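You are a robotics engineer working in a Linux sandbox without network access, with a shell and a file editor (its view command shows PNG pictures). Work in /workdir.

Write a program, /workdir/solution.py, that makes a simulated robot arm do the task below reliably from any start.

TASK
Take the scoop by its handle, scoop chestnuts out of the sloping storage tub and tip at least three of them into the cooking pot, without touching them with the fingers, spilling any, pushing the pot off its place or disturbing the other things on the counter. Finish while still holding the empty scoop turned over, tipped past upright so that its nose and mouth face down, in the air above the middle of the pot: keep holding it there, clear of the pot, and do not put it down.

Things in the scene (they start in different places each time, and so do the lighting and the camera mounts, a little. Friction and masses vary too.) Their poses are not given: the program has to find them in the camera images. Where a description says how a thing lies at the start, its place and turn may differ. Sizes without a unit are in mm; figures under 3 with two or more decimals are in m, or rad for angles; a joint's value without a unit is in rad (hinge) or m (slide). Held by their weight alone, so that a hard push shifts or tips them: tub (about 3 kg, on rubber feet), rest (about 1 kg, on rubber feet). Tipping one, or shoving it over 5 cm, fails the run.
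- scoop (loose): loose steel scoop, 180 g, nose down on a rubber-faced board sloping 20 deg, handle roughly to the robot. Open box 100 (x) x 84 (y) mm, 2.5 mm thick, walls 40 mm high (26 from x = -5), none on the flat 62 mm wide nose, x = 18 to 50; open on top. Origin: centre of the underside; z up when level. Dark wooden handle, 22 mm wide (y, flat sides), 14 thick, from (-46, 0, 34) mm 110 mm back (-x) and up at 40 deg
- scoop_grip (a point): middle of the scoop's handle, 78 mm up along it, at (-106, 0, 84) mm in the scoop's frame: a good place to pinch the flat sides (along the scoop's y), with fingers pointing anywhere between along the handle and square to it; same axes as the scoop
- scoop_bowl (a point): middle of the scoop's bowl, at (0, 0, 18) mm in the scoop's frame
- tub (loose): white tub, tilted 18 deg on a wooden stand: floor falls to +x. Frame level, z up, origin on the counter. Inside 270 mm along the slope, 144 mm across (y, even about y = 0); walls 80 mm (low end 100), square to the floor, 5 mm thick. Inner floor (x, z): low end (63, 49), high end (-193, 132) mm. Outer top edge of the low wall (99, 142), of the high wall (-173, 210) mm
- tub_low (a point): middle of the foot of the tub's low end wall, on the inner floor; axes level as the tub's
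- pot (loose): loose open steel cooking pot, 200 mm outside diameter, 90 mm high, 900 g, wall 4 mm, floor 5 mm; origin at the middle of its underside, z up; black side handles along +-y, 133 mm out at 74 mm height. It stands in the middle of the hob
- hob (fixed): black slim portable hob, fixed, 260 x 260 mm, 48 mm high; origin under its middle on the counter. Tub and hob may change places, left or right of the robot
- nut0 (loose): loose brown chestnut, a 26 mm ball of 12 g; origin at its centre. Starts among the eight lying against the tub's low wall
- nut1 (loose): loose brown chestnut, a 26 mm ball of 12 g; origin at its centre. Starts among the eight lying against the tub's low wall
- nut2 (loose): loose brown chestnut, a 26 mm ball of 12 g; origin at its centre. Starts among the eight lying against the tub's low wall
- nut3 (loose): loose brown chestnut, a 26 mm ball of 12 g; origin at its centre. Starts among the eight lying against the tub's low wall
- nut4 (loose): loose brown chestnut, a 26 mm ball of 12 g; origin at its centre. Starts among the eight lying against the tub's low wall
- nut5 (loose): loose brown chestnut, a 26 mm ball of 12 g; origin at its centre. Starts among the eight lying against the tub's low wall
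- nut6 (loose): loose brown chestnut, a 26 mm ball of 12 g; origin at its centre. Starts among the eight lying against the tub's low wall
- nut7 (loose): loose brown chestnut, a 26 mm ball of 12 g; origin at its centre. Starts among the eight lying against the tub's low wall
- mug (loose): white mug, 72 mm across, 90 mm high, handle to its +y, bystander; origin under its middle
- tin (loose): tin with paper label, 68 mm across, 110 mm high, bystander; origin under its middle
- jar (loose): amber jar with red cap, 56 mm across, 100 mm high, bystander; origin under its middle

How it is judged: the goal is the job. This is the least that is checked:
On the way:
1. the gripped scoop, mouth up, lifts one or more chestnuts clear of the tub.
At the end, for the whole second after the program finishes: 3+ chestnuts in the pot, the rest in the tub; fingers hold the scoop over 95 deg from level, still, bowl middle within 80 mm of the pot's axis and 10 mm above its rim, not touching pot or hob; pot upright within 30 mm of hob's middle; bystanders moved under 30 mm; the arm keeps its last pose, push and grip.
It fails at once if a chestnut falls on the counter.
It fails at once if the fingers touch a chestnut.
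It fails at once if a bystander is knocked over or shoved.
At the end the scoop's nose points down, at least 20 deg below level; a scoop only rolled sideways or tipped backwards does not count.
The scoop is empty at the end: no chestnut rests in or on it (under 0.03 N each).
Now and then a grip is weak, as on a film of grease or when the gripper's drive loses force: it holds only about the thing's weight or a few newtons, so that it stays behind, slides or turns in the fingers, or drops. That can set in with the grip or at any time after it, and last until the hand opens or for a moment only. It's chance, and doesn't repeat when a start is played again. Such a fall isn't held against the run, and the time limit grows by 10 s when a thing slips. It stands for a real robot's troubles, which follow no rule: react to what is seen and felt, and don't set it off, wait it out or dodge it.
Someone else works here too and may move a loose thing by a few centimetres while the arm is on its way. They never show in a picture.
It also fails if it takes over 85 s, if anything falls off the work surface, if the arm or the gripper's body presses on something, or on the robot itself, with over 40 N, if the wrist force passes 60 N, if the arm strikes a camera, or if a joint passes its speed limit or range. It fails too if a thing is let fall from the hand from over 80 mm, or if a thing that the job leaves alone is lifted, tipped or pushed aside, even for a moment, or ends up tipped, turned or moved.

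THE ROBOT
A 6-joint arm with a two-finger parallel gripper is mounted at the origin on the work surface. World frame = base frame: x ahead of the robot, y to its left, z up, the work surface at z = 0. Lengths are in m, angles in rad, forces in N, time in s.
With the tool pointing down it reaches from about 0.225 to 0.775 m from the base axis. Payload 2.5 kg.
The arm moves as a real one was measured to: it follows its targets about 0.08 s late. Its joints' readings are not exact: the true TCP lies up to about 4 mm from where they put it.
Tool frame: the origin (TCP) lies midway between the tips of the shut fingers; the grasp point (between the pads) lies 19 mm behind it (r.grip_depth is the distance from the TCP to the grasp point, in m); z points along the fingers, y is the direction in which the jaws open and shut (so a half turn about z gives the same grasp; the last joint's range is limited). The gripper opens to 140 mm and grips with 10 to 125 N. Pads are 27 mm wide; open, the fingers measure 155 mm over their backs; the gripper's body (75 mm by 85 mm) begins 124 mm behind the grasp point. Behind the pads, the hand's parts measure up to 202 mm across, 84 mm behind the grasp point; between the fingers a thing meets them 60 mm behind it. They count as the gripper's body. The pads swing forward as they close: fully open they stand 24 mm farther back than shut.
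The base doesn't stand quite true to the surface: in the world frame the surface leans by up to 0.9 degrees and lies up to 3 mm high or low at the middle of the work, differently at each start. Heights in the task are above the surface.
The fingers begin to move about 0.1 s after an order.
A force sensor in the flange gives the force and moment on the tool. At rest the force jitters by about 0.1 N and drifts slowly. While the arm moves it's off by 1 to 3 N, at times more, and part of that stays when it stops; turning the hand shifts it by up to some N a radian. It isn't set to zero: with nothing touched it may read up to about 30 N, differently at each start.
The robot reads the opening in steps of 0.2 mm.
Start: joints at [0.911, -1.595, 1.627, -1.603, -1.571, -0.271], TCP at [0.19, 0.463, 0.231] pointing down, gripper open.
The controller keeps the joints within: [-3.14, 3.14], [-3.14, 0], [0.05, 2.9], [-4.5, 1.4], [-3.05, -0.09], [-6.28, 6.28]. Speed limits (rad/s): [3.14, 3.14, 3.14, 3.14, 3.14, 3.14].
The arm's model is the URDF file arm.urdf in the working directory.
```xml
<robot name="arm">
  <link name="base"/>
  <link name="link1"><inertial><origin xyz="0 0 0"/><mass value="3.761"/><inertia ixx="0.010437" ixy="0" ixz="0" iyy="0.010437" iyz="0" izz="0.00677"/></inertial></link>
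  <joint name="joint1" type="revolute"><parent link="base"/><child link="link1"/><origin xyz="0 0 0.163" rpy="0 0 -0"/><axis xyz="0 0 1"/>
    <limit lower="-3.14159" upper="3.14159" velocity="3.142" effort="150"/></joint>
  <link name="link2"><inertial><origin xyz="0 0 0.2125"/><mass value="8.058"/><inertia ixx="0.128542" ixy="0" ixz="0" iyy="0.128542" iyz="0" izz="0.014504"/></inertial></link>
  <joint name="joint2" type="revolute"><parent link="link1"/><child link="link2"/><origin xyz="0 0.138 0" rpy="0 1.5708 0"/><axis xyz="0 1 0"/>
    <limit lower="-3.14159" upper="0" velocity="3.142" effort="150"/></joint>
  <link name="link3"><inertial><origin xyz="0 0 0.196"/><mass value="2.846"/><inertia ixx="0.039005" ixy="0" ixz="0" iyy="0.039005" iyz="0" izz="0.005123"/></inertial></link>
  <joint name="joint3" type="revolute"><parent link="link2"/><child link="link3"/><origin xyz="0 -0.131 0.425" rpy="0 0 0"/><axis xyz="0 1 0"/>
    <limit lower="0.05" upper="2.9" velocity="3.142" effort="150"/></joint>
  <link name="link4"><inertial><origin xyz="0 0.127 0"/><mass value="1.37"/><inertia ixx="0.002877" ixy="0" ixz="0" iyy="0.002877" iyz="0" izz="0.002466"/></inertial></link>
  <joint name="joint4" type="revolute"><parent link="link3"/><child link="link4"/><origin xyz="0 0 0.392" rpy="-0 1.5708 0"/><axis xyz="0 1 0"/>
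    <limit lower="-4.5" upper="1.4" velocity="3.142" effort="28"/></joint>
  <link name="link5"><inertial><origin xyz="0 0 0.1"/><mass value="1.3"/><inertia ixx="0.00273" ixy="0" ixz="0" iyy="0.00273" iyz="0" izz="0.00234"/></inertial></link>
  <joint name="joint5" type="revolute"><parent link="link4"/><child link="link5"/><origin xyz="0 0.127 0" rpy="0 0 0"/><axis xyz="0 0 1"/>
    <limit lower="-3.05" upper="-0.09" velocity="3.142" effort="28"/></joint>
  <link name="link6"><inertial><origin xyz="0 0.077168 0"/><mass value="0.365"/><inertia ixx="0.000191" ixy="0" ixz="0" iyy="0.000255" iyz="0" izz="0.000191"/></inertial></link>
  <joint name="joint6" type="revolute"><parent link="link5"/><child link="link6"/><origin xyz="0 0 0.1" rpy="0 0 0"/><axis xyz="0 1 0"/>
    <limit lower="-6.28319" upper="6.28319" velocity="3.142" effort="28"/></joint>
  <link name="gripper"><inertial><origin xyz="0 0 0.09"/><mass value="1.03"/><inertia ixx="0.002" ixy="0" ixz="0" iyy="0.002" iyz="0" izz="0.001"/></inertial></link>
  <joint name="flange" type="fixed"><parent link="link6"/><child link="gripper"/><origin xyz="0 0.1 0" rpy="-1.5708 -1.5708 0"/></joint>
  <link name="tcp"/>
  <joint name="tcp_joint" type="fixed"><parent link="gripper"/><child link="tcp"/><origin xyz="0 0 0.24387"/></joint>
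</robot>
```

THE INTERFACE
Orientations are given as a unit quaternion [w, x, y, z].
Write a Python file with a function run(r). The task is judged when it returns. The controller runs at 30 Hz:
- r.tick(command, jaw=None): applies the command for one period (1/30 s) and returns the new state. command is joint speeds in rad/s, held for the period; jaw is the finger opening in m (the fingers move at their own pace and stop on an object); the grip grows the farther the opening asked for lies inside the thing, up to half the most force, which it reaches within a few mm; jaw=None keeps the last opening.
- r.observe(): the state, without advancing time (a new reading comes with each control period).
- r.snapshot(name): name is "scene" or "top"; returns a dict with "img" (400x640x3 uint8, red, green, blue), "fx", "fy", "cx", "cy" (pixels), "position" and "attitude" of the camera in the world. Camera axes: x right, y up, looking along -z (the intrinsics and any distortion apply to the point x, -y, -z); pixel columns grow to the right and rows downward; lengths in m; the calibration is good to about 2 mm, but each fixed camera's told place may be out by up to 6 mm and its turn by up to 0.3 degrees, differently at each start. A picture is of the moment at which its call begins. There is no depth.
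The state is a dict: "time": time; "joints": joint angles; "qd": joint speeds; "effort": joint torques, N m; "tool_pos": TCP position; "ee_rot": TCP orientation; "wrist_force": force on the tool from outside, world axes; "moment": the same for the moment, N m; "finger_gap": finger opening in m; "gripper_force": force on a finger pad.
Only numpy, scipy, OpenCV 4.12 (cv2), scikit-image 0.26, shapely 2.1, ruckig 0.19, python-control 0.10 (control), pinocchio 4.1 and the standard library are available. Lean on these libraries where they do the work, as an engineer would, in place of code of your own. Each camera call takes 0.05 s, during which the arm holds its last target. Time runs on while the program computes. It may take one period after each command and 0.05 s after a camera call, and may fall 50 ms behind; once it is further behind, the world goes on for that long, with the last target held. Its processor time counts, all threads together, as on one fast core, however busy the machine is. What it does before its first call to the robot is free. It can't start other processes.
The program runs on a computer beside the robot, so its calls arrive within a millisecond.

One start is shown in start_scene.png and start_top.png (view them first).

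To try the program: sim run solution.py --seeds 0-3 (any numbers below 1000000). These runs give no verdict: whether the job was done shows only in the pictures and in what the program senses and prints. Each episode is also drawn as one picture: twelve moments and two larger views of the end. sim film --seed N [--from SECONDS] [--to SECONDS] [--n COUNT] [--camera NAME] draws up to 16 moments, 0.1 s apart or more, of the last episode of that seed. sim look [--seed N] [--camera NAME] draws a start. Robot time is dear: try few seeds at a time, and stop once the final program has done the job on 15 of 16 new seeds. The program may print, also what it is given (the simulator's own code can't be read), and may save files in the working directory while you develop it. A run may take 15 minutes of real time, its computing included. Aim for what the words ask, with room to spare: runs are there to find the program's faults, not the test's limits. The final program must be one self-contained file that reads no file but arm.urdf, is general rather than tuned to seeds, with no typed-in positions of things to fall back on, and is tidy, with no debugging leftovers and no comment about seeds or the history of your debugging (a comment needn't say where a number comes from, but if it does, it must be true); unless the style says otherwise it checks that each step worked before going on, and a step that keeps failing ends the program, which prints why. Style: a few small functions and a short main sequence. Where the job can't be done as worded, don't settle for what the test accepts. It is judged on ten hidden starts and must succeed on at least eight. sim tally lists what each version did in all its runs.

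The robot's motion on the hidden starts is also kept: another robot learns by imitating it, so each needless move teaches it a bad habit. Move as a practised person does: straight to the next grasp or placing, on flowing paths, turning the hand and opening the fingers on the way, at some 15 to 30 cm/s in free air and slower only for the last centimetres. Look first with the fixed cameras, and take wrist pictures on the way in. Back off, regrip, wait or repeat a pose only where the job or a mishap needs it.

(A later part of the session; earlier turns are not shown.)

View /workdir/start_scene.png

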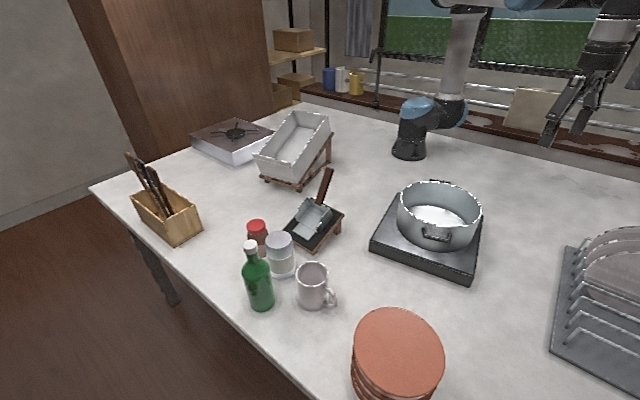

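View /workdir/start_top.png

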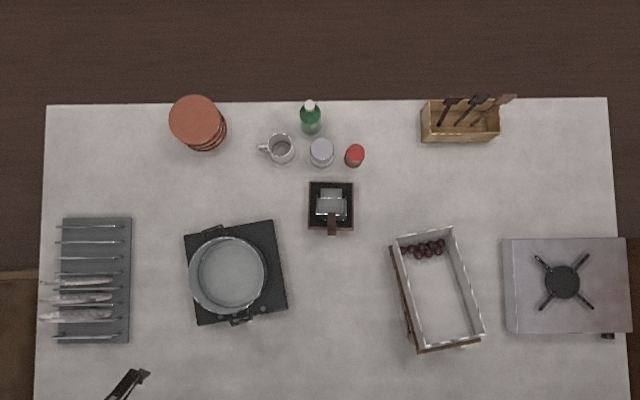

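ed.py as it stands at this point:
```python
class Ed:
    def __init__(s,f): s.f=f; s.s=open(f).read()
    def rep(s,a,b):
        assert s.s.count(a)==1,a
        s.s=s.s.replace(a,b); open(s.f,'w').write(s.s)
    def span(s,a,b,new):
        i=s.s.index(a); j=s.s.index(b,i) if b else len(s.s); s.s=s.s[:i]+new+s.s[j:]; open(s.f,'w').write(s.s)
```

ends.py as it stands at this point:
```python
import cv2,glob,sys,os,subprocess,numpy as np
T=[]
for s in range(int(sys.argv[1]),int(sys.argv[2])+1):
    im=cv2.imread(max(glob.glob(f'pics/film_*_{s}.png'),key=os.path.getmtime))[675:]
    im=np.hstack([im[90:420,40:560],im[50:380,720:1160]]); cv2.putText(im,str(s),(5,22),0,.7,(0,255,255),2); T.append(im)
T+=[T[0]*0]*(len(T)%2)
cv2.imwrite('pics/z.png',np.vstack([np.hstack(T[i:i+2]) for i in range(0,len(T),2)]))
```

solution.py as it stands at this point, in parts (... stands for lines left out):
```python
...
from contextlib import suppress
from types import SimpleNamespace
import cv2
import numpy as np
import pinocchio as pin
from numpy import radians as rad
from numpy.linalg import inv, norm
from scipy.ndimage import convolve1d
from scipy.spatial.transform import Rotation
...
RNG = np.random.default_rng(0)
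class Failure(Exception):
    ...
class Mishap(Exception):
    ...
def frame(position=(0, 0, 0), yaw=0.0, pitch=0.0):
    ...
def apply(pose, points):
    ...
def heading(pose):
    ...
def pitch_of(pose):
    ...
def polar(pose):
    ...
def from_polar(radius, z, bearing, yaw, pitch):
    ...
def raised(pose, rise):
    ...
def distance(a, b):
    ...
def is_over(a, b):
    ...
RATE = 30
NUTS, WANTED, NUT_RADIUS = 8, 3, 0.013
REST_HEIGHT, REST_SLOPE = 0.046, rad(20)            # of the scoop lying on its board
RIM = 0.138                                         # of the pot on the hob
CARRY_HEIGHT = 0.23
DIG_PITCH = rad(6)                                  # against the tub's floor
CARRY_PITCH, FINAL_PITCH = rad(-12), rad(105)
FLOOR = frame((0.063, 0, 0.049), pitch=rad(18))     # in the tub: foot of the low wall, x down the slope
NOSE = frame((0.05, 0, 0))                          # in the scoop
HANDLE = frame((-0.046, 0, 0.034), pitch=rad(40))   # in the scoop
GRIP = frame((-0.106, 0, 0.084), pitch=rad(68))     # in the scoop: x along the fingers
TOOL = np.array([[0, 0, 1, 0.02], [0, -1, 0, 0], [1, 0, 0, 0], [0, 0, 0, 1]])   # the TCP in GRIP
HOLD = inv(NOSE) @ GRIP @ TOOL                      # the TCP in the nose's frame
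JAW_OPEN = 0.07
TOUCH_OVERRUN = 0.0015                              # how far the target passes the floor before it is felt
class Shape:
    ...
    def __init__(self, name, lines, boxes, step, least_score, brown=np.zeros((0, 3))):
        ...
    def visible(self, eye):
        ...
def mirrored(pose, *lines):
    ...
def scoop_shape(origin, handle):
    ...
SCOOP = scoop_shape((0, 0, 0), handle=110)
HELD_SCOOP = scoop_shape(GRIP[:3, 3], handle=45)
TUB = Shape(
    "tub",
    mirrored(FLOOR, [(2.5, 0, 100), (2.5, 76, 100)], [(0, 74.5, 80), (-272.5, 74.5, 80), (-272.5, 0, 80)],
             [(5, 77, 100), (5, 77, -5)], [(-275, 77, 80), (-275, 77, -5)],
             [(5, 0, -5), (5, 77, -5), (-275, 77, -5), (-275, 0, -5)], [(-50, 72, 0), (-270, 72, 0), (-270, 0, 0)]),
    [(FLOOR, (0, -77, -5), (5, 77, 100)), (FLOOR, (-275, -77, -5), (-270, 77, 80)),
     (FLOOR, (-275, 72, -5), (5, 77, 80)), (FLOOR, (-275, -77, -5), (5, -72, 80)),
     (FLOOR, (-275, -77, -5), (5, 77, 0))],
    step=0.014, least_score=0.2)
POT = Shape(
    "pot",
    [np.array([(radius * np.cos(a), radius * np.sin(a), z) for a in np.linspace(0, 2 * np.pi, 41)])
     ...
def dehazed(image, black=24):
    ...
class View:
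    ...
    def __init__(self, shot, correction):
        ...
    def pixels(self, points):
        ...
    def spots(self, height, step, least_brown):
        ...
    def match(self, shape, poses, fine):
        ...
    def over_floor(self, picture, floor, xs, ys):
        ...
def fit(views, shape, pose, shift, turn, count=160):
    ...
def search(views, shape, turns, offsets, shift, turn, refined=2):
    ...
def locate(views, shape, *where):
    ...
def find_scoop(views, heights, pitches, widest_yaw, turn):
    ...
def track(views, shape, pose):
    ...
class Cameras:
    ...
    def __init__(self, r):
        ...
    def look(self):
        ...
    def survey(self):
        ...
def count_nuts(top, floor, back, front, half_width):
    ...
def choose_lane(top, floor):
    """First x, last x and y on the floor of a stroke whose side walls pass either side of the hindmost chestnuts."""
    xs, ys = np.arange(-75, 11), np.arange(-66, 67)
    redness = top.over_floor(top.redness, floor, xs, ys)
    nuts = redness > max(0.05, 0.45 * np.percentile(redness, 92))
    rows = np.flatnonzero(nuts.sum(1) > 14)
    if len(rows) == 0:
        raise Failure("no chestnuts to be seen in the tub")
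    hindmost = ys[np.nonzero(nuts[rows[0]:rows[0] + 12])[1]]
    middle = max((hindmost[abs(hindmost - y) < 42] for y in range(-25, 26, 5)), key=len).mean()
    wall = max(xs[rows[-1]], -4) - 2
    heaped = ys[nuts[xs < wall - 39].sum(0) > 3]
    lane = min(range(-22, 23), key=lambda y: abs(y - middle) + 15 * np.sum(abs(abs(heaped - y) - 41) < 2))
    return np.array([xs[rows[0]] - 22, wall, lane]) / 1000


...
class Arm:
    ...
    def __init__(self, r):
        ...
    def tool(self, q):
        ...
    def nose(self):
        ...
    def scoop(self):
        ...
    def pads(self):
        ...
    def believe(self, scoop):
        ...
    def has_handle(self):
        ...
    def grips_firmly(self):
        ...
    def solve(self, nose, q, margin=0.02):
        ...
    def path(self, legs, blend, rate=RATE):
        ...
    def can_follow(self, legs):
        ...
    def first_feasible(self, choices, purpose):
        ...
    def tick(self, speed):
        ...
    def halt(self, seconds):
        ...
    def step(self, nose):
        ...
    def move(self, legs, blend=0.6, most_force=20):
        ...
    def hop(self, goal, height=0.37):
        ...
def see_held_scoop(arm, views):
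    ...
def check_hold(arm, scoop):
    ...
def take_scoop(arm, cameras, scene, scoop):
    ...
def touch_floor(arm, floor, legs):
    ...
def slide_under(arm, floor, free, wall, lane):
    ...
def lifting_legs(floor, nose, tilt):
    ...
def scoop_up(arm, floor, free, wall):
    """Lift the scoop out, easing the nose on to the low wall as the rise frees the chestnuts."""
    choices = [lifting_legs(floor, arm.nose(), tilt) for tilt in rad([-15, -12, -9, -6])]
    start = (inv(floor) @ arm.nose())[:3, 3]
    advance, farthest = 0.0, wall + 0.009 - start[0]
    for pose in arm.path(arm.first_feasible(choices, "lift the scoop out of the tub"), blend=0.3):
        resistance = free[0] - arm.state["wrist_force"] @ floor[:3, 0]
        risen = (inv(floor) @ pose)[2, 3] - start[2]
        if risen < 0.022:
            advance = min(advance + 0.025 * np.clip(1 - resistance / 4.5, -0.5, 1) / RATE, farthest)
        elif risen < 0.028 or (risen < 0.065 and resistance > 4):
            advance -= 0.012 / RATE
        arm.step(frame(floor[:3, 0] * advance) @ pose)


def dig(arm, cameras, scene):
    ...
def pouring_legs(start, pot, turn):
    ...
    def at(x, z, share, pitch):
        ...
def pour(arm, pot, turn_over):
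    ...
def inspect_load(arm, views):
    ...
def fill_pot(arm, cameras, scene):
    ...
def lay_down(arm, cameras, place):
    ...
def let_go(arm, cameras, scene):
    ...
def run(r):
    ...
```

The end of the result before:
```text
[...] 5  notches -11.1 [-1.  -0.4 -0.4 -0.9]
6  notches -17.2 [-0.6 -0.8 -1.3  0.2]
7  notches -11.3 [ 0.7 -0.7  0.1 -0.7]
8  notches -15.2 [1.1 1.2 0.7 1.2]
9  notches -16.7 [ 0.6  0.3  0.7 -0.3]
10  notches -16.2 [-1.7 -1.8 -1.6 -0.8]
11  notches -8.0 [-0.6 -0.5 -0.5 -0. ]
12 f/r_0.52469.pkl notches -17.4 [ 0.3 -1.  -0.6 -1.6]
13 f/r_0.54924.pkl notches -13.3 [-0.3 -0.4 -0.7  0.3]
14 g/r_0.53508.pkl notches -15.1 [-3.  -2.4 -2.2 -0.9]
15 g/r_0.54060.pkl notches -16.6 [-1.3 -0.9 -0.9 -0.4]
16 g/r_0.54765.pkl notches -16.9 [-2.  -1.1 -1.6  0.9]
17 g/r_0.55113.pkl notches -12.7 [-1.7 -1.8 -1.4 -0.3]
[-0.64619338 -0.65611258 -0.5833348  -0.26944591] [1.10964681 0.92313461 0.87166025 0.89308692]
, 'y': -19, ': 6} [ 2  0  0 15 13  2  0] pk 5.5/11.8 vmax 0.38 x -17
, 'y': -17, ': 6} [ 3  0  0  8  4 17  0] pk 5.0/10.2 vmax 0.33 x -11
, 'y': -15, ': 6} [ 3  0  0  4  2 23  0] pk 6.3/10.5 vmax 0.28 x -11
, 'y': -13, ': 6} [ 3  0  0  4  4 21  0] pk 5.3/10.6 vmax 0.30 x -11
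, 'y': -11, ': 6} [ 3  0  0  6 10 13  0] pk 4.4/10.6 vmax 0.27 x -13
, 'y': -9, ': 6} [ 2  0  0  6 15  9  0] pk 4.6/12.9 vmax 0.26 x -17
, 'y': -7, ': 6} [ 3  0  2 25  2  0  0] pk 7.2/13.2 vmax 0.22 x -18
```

```bash
cd /workdir; python - <<'E'
from ed import Ed
e=Ed('solution.py')
e.span("    middle = max(","    wall = max",'''    taken = max((hindmost[abs(hindmost - y) < 44] for y in range(-25, 26, 2)), key=len)
    middle = np.percentile(taken, (2, 98)).mean()
    middle -= np.clip(middle, -2, 2)    # the chestnut on the open side is the one that rolls off the nose
''')
e.rep("min(range(-22, 23), key=lambda y: abs(y - middle) + 15 * np.sum(","min(np.arange(-44, 45) / 2, key=lambda y: abs(y - middle) + 15 * np.sum(")
e.rep("resistance / 4.5","resistance / 4")
E
awk 'length>120' solution.py; sim run solution.py --seeds 400-407 | grep -v drawn; python ends.py 400 407
```

View /workdir/pics/z.png

```text
seed 400: ran (22.52 s, 0.49 s of it while the program computed)
  peaks (forces smoothed over 0.04 s; joint_speed as a share of its limit): {'wrist_N': 12.61, 'joint_speed': 0.43}
  printed:
    done: about 4 chestnuts are in the pot
seed 401: ran (24.16 s, 0.46 s of it while the program computed)
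  peaks (forces smoothed over 0.04 s; joint_speed as a share of its limit): {'wrist_N': 10.48, 'joint_speed': 0.3}
  printed:
    done: about 4 chestnuts are in the pot
seed 402: ran (24.22 s, 0.48 s of it while the program computed)
  peaks (forces smoothed over 0.04 s; joint_speed as a share of its limit): {'wrist_N': 9.83, 'joint_speed': 0.38}
  printed:
    done: about 4 chestnuts are in the pot
seed 403: ran (22.76 s, 0.46 s of it while the program computed)
  peaks (forces smoothed over 0.04 s; joint_speed as a share of its limit): {'wrist_N': 8.97, 'joint_speed': 0.36}
  printed:
    done: about 3 chestnuts are in the pot
seed 404: ran (38.28 s, 0.61 s of it while the program computed)
  peaks (forces smoothed over 0.04 s; joint_speed as a share of its limit): {'wrist_N': 19.58, 'joint_speed': 0.45}
  printed:
    done: about 4 chestnuts are in the pot
seed 405: ran (23.92 s, 0.46 s of it while the program computed)
  peaks (forces smoothed over 0.04 s; joint_speed as a share of its limit): {'wrist_N': 8.38, 'joint_speed': 0.38}
  printed:
    done: about 4 chestnuts are in the pot
seed 406: ran (23.59 s, 0.46 s of it while the program computed)
  peaks (forces smoothed over 0.04 s; joint_speed as a share of its limit): {'wrist_N': 9.23, 'joint_speed': 0.43}
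  printed:
    done: about 5 chestnuts are in the pot
seed 407: ran (23.49 s, 0.49 s of it while the program computed)
  peaks (forces smoothed over 0.04 s; joint_speed as a share of its limit): {'wrist_N': 10.92, 'joint_speed': 0.37}
  printed:
    done: about 5 chestnuts are in the pot
8 run
```

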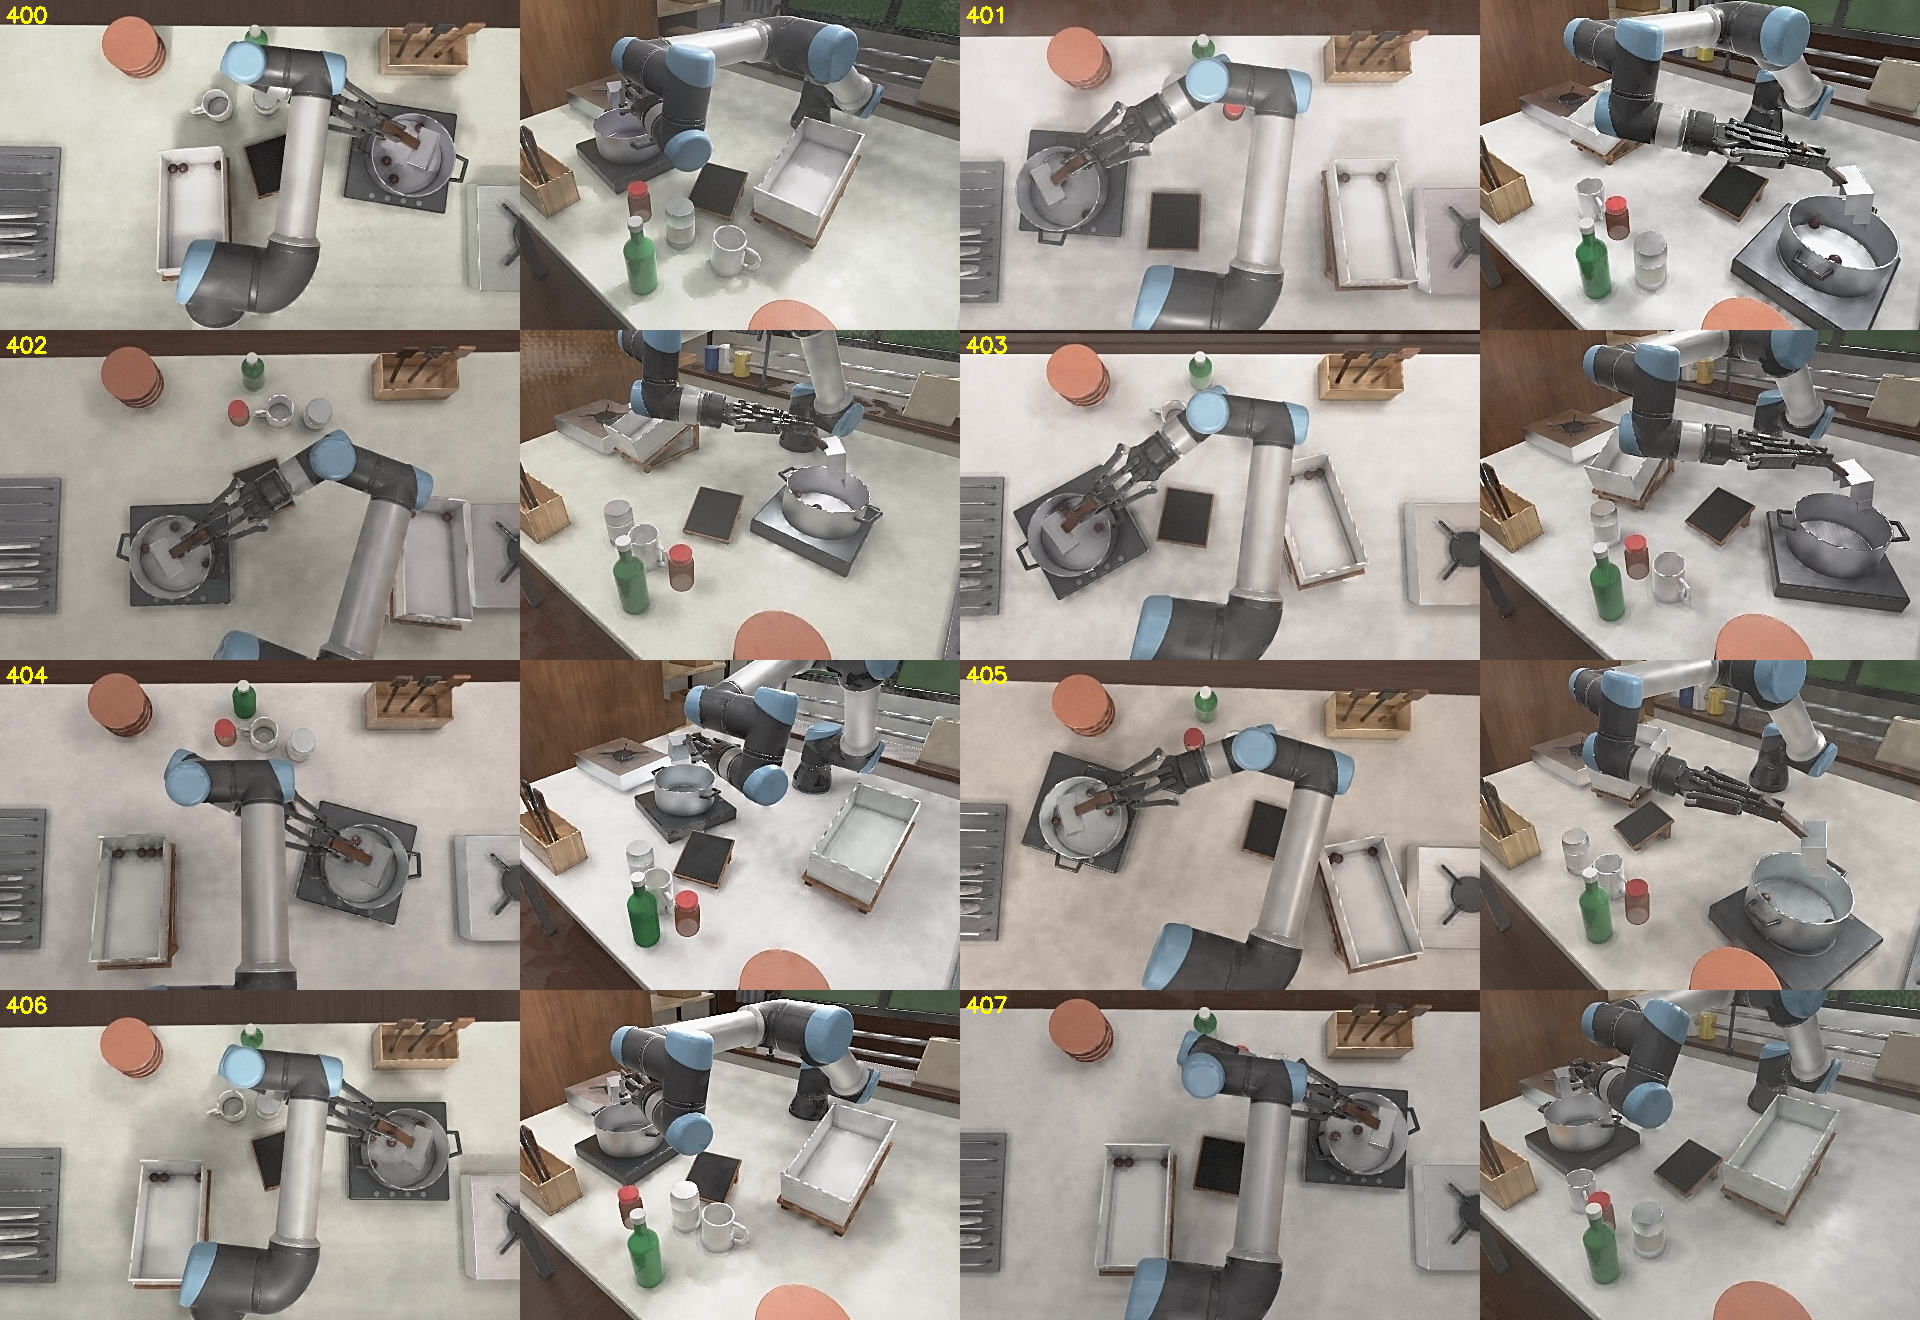

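```bash
cd /workdir; sim run solution.py --seeds 408-415 | grep -v drawn; python ends.py 408 415; sim tally | tail -1
```

View /workdir/pics/z.png

```text
seed 408: ran (24.05 s, 0.45 s of it while the program computed)
  peaks (forces smoothed over 0.04 s; joint_speed as a share of its limit): {'wrist_N': 11.91, 'joint_speed': 0.38}
  printed:
    done: about 4 chestnuts are in the pot
seed 409: ran (36.45 s, 0.52 s of it while the program computed)
  peaks (forces smoothed over 0.04 s; joint_speed as a share of its limit): {'wrist_N': 23.1, 'joint_speed': 0.35}
  printed:
    done: about 3 chestnuts are in the pot
seed 410: ran (23.69 s, 0.49 s of it while the program computed)
  peaks (forces smoothed over 0.04 s; joint_speed as a share of its limit): {'wrist_N': 10.83, 'joint_speed': 0.35}
  printed:
    done: about 5 chestnuts are in the pot
seed 411: ran (23.46 s, 0.53 s of it while the program computed)
  peaks (forces smoothed over 0.04 s; joint_speed as a share of its limit): {'wrist_N': 11.59, 'joint_speed': 0.54}
  printed:
    done: about 4 chestnuts are in the pot
seed 412: ran (23.66 s, 0.46 s of it while the program computed)
  peaks (forces smoothed over 0.04 s; joint_speed as a share of its limit): {'wrist_N': 7.9, 'joint_speed': 0.46}
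  printed:
    done: about 5 chestnuts are in the pot
seed 413: ran (22.9 s, 0.47 s of it while the program computed)
  peaks (forces smoothed over 0.04 s; joint_speed as a share of its limit): {'wrist_N': 11.43, 'joint_speed': 0.37}
  printed:
    done: about 5 chestnuts are in the pot
seed 414: ran (40.82 s, 0.72 s of it while the program computed)
  peaks (forces smoothed over 0.04 s; joint_speed as a share of its limit): {'wrist_N': 15.65, 'joint_speed': 0.38}
  printed:
    done: about 4 chestnuts are in the pot
seed 415: ran (23.75 s, 0.48 s of it while the program computed)
  peaks (forces smoothed over 0.04 s; joint_speed as a share of its limit): {'wrist_N': 11.32, 'joint_speed': 0.31}
  printed:
    done: about 4 chestnuts are in the pot
8 run
version 18, solution.py as it stands: 16 runs, on seeds 400-415; peak wrist force 23 N, highest fall 58 mm, largest shift of a thing to be left alone 0 mm
```

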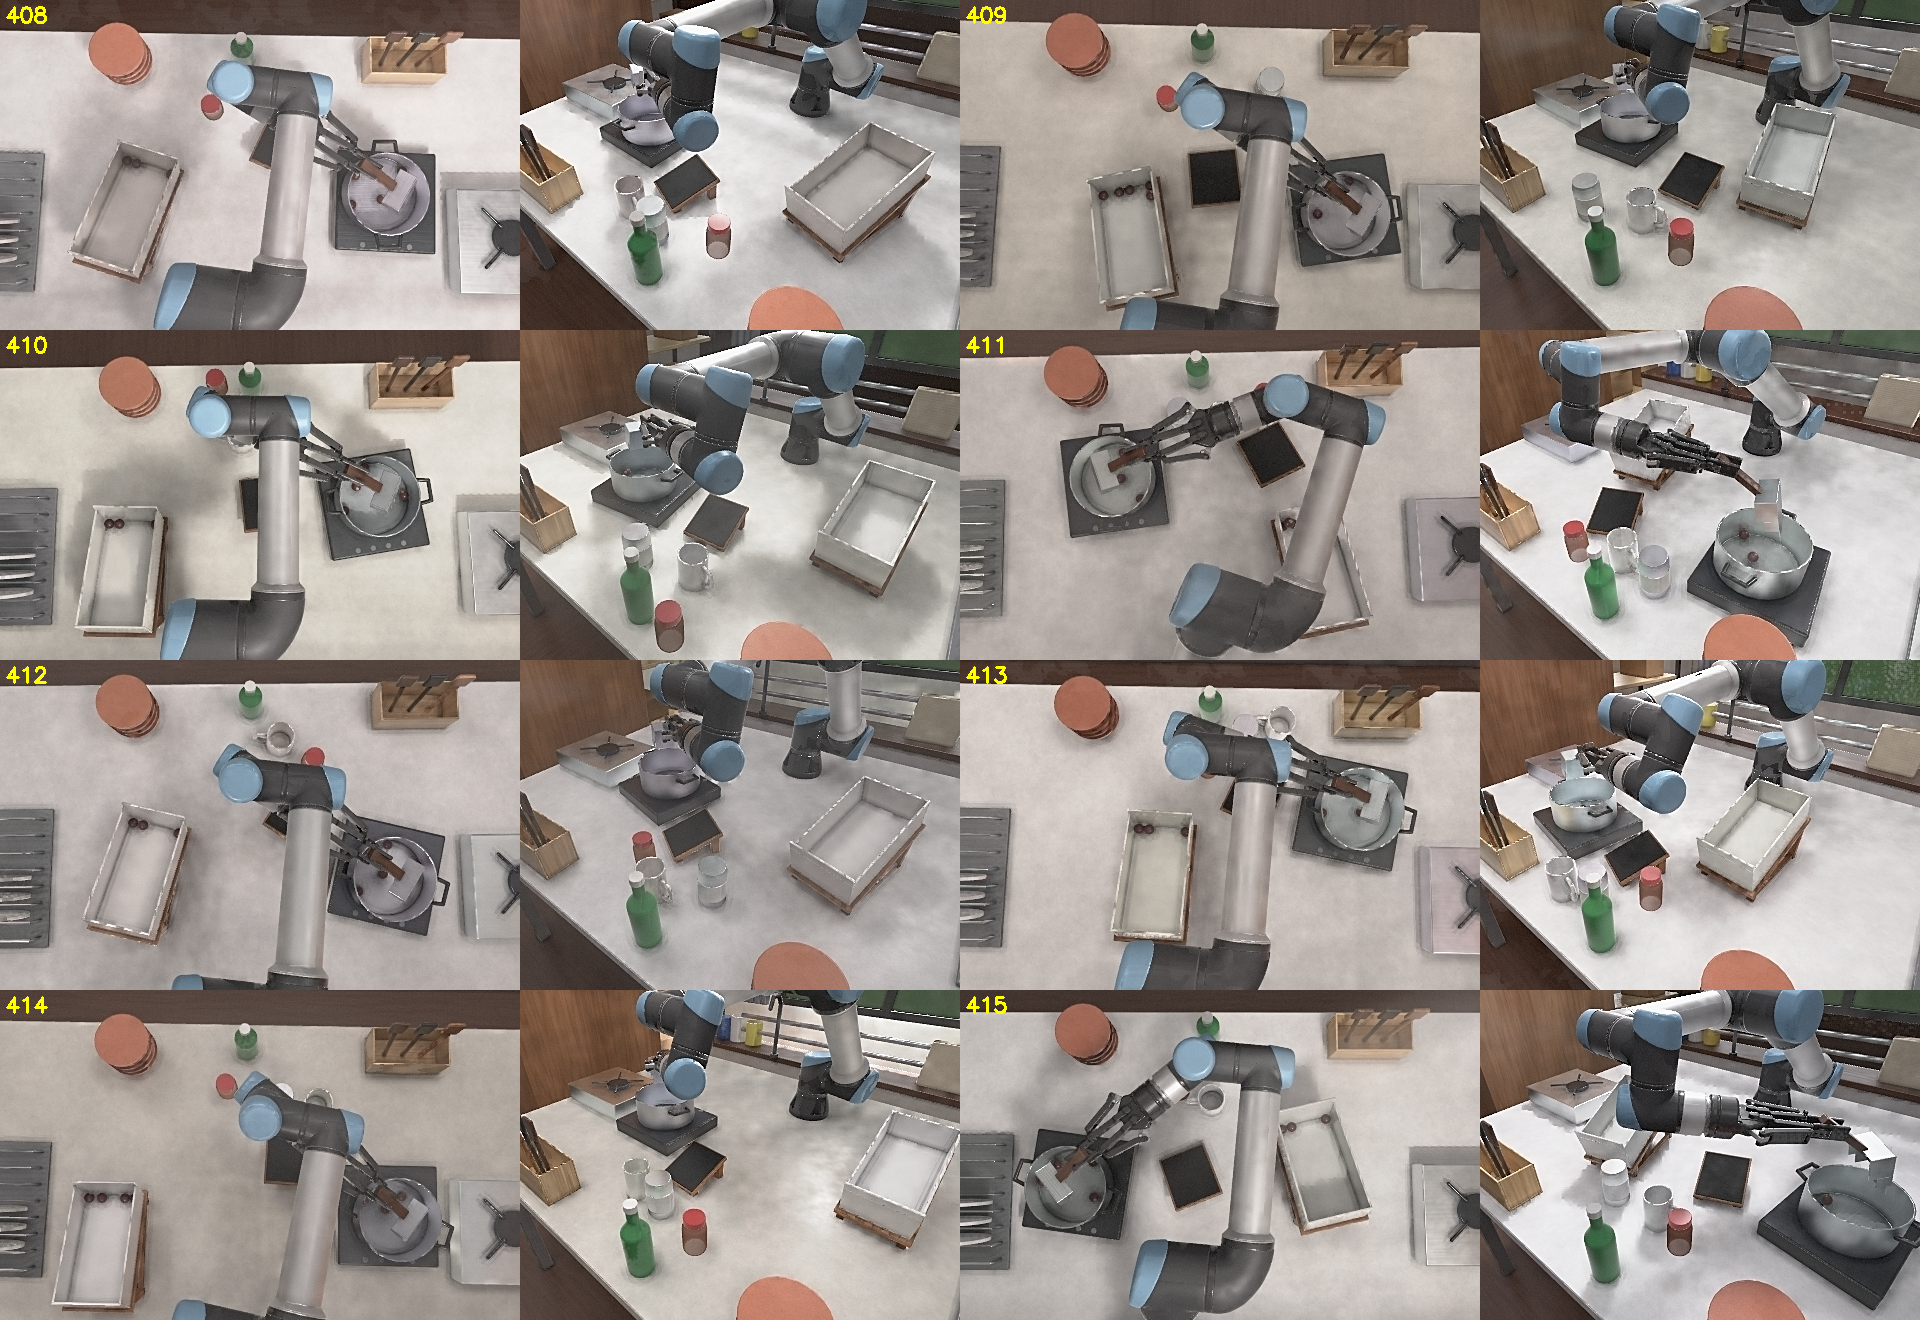

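```bash
cd /workdir; python - <<'E'
import subprocess,cv2,numpy as np
R=[]
for s,T in((404,38.28),(409,36.45),(414,40.82)):
    row=[]
    for a,b in((15.2,24),(T-8,T-.2)):
        p=subprocess.run(f'sim film --seed {s} --from {a} --to {b} --n 2 --camera top',shell=True,capture_output=True,text=True).stdout.split()[-1]; row.append(cv2.imread(p))
    R.append(np.hstack(row))
im=np.vstack(R); print(im.shape); cv2.imwrite('pics/z.png',cv2.resize(im,None,fx=2000/im.shape[1],fy=2000/im.shape[1],interpolation=cv2.INTER_CUBIC))
E
cat > tm.py <<'E'
from solution import *
import pickle,glob
g=np.random.default_rng(0); E={'scoop':[],'tub':[],'pot':[]}
for f in glob.glob('[cfg]/*.pkl'):
    log,sh,N=pickle.load(open(f,'rb'))
    if len(sh)>16: continue
    it=iter(sh)
    class R: snapshot=staticmethod(lambda n:next(it))
    c=Cameras(R); S=c.survey(); V=[c.look() for _ in range(4)]
    for v,shape,p in((V[0],SCOOP,S.board),(V[2],TUB,S.tub),(V[3],POT,S.pot)):
        for _ in range(5):
            a=g.uniform(0,6.3); d=g.uniform(.015,.045); q=frame(p[:3,3]+(d*np.cos(a),d*np.sin(a),0),heading(p)+(shape is not POT)*g.uniform(-.2,.2),pitch_of(p))
            try: E[shape.name].append(norm((track(v,shape,q)-p)[:3,3])*1e3)
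            except Failure: E[shape.name].append(99)
for k,e in E.items(): print(k,len(e),np.median(e).round(1),np.sort(e)[-6:].round(1))
E
python tm.py; grep -n "#\|print" solution.py; wc -l solution.py
```

View /workdir/pics/z.png

```text
(1350, 2400, 3)
scoop 45 1.7 [3.4 5.7 6.1 6.3 6.5 6.6]
tub 45 2.3 [4.3 4.4 4.4 4.5 5.5 6. ]
pot 45 2.6 [5.2 8.4 8.5 8.6 8.6 8.6]
30:# ---------------------------------------------------------------- geometry
76:REST_HEIGHT, REST_SLOPE = 0.046, rad(20)            # of the scoop lying on its board
77:RIM = 0.138                                         # of the pot on the hob
79:DIG_PITCH = rad(6)                                  # against the tub's floor
81:FLOOR = frame((0.063, 0, 0.049), pitch=rad(18))     # in the tub: foot of the low wall, x down the slope
82:NOSE = frame((0.05, 0, 0))                          # in the scoop
83:HANDLE = frame((-0.046, 0, 0.034), pitch=rad(40))   # in the scoop
84:GRIP = frame((-0.106, 0, 0.084), pitch=rad(68))     # in the scoop: x along the fingers
85:TOOL = np.array([[0, 0, 1, 0.02], [0, -1, 0, 0], [1, 0, 0, 0], [0, 0, 0, 1]])   # the TCP in GRIP
86:HOLD = inv(NOSE) @ GRIP @ TOOL                      # the TCP in the nose's frame
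88:TOUCH_OVERRUN = 0.0015                              # how far the target passes the floor before it is felt
91:# ---------------------------------------------------------------- seeing
316:    middle -= np.clip(middle, -2, 2)    # the chestnut on the open side is the one that rolls off the nose
323:# ---------------------------------------------------------------- moving
436:# ---------------------------------------------------------------- the job
539:    # The floor's felt height tells how far along the camera's line of sight the chestnuts really lie.
620:    with suppress(Mishap):      # touching down early is as good as arriving
636:        with suppress(Failure):     # it may have slid off
653:                print(f"done: about {delivered} chestnuts are in the pot")
656:                print(f"mishap: {mishap}")
659:        print(f"stopped: {failure}")
659 solution.py
```

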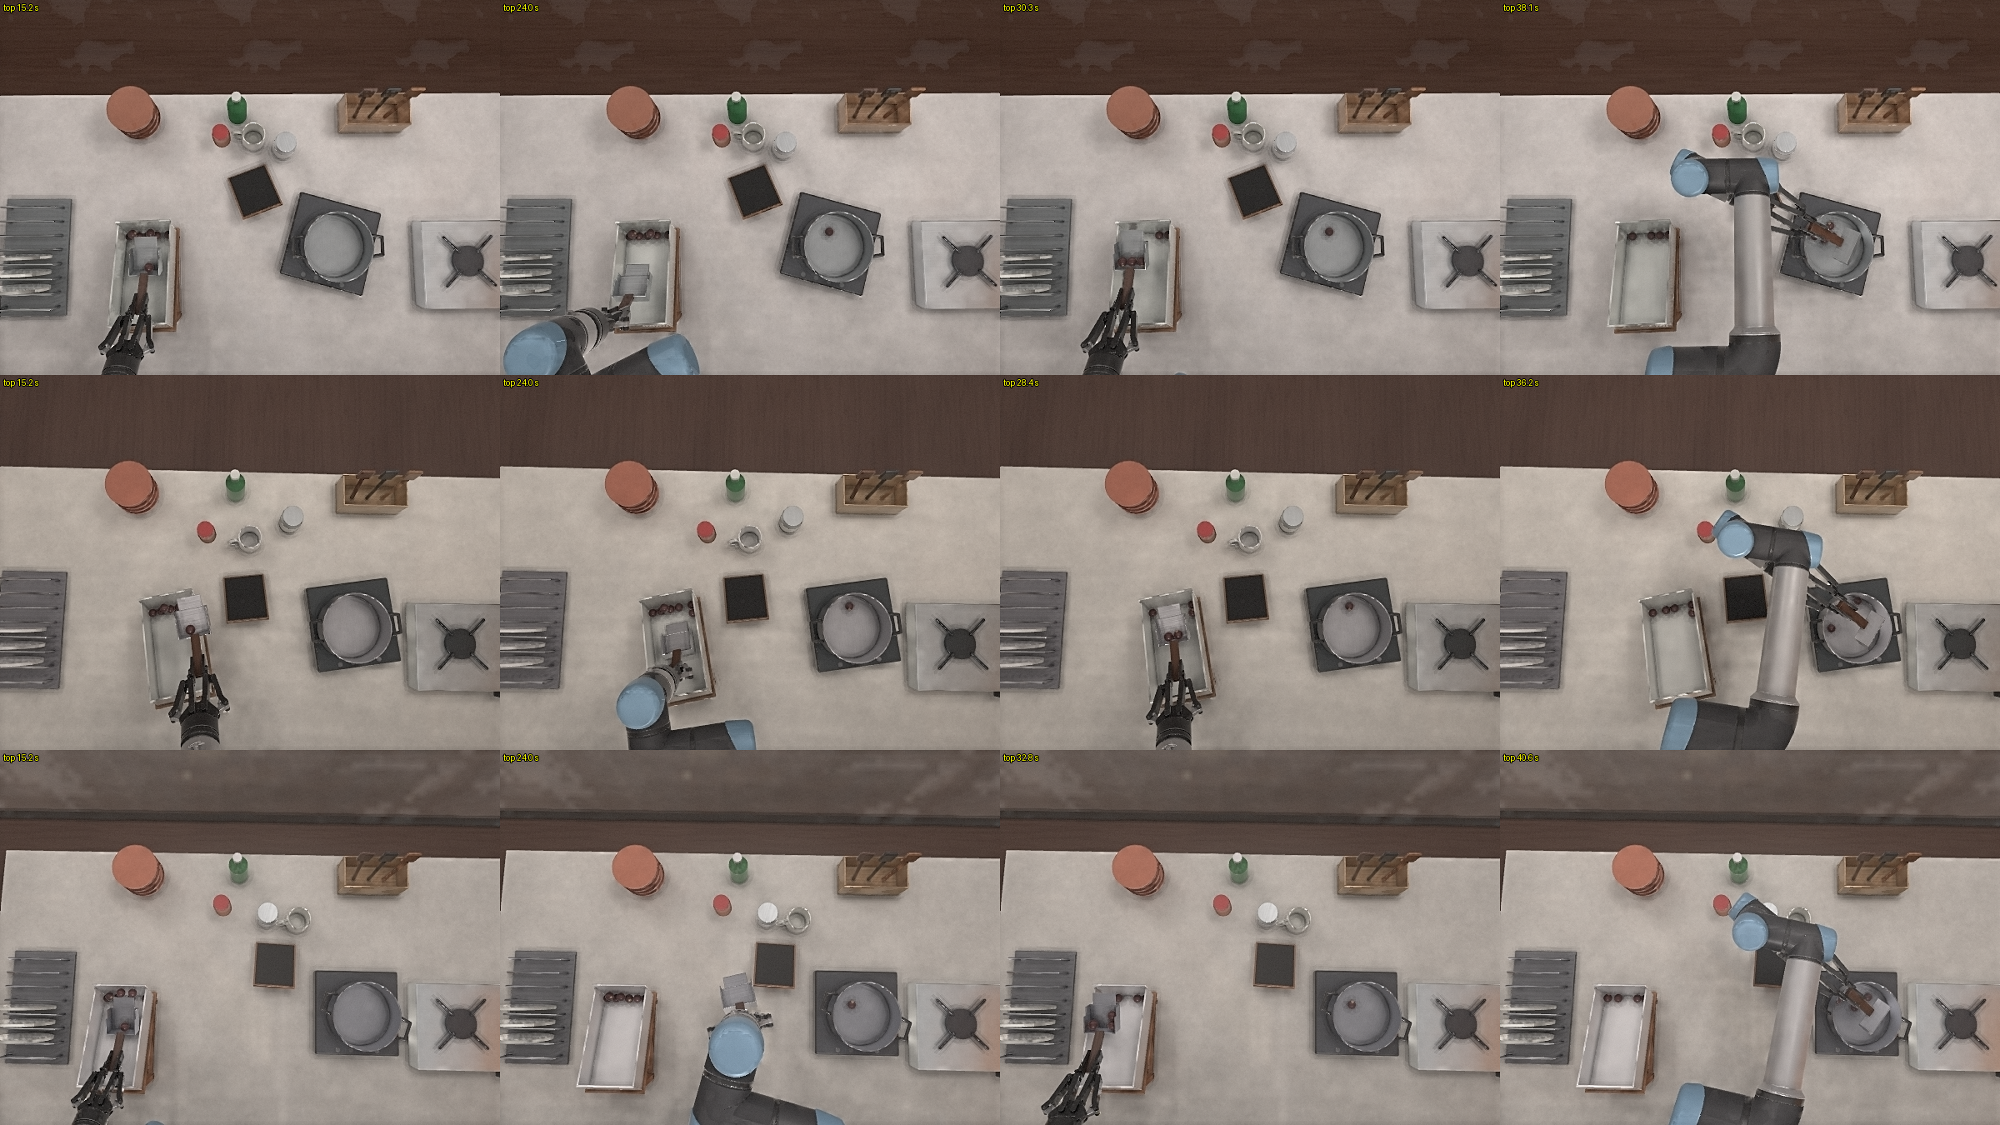

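```bash
cd /workdir; mkdir -p scratch; for f in *.py; do [ $f = solution.py ] || mv $f scratch/; done; mv a b c d e f g h data scratch/; rm -rf __pycache__; ls; sim tally | tail -1
```

```text
arm.urdf
pics
scratch
solution.py
start_scene.png
start_top.png
version 18, solution.py as it stands: 16 runs, on seeds 400-415; peak wrist force 23 N, highest fall 58 mm, largest shift of a thing to be left alone 0 mm
```

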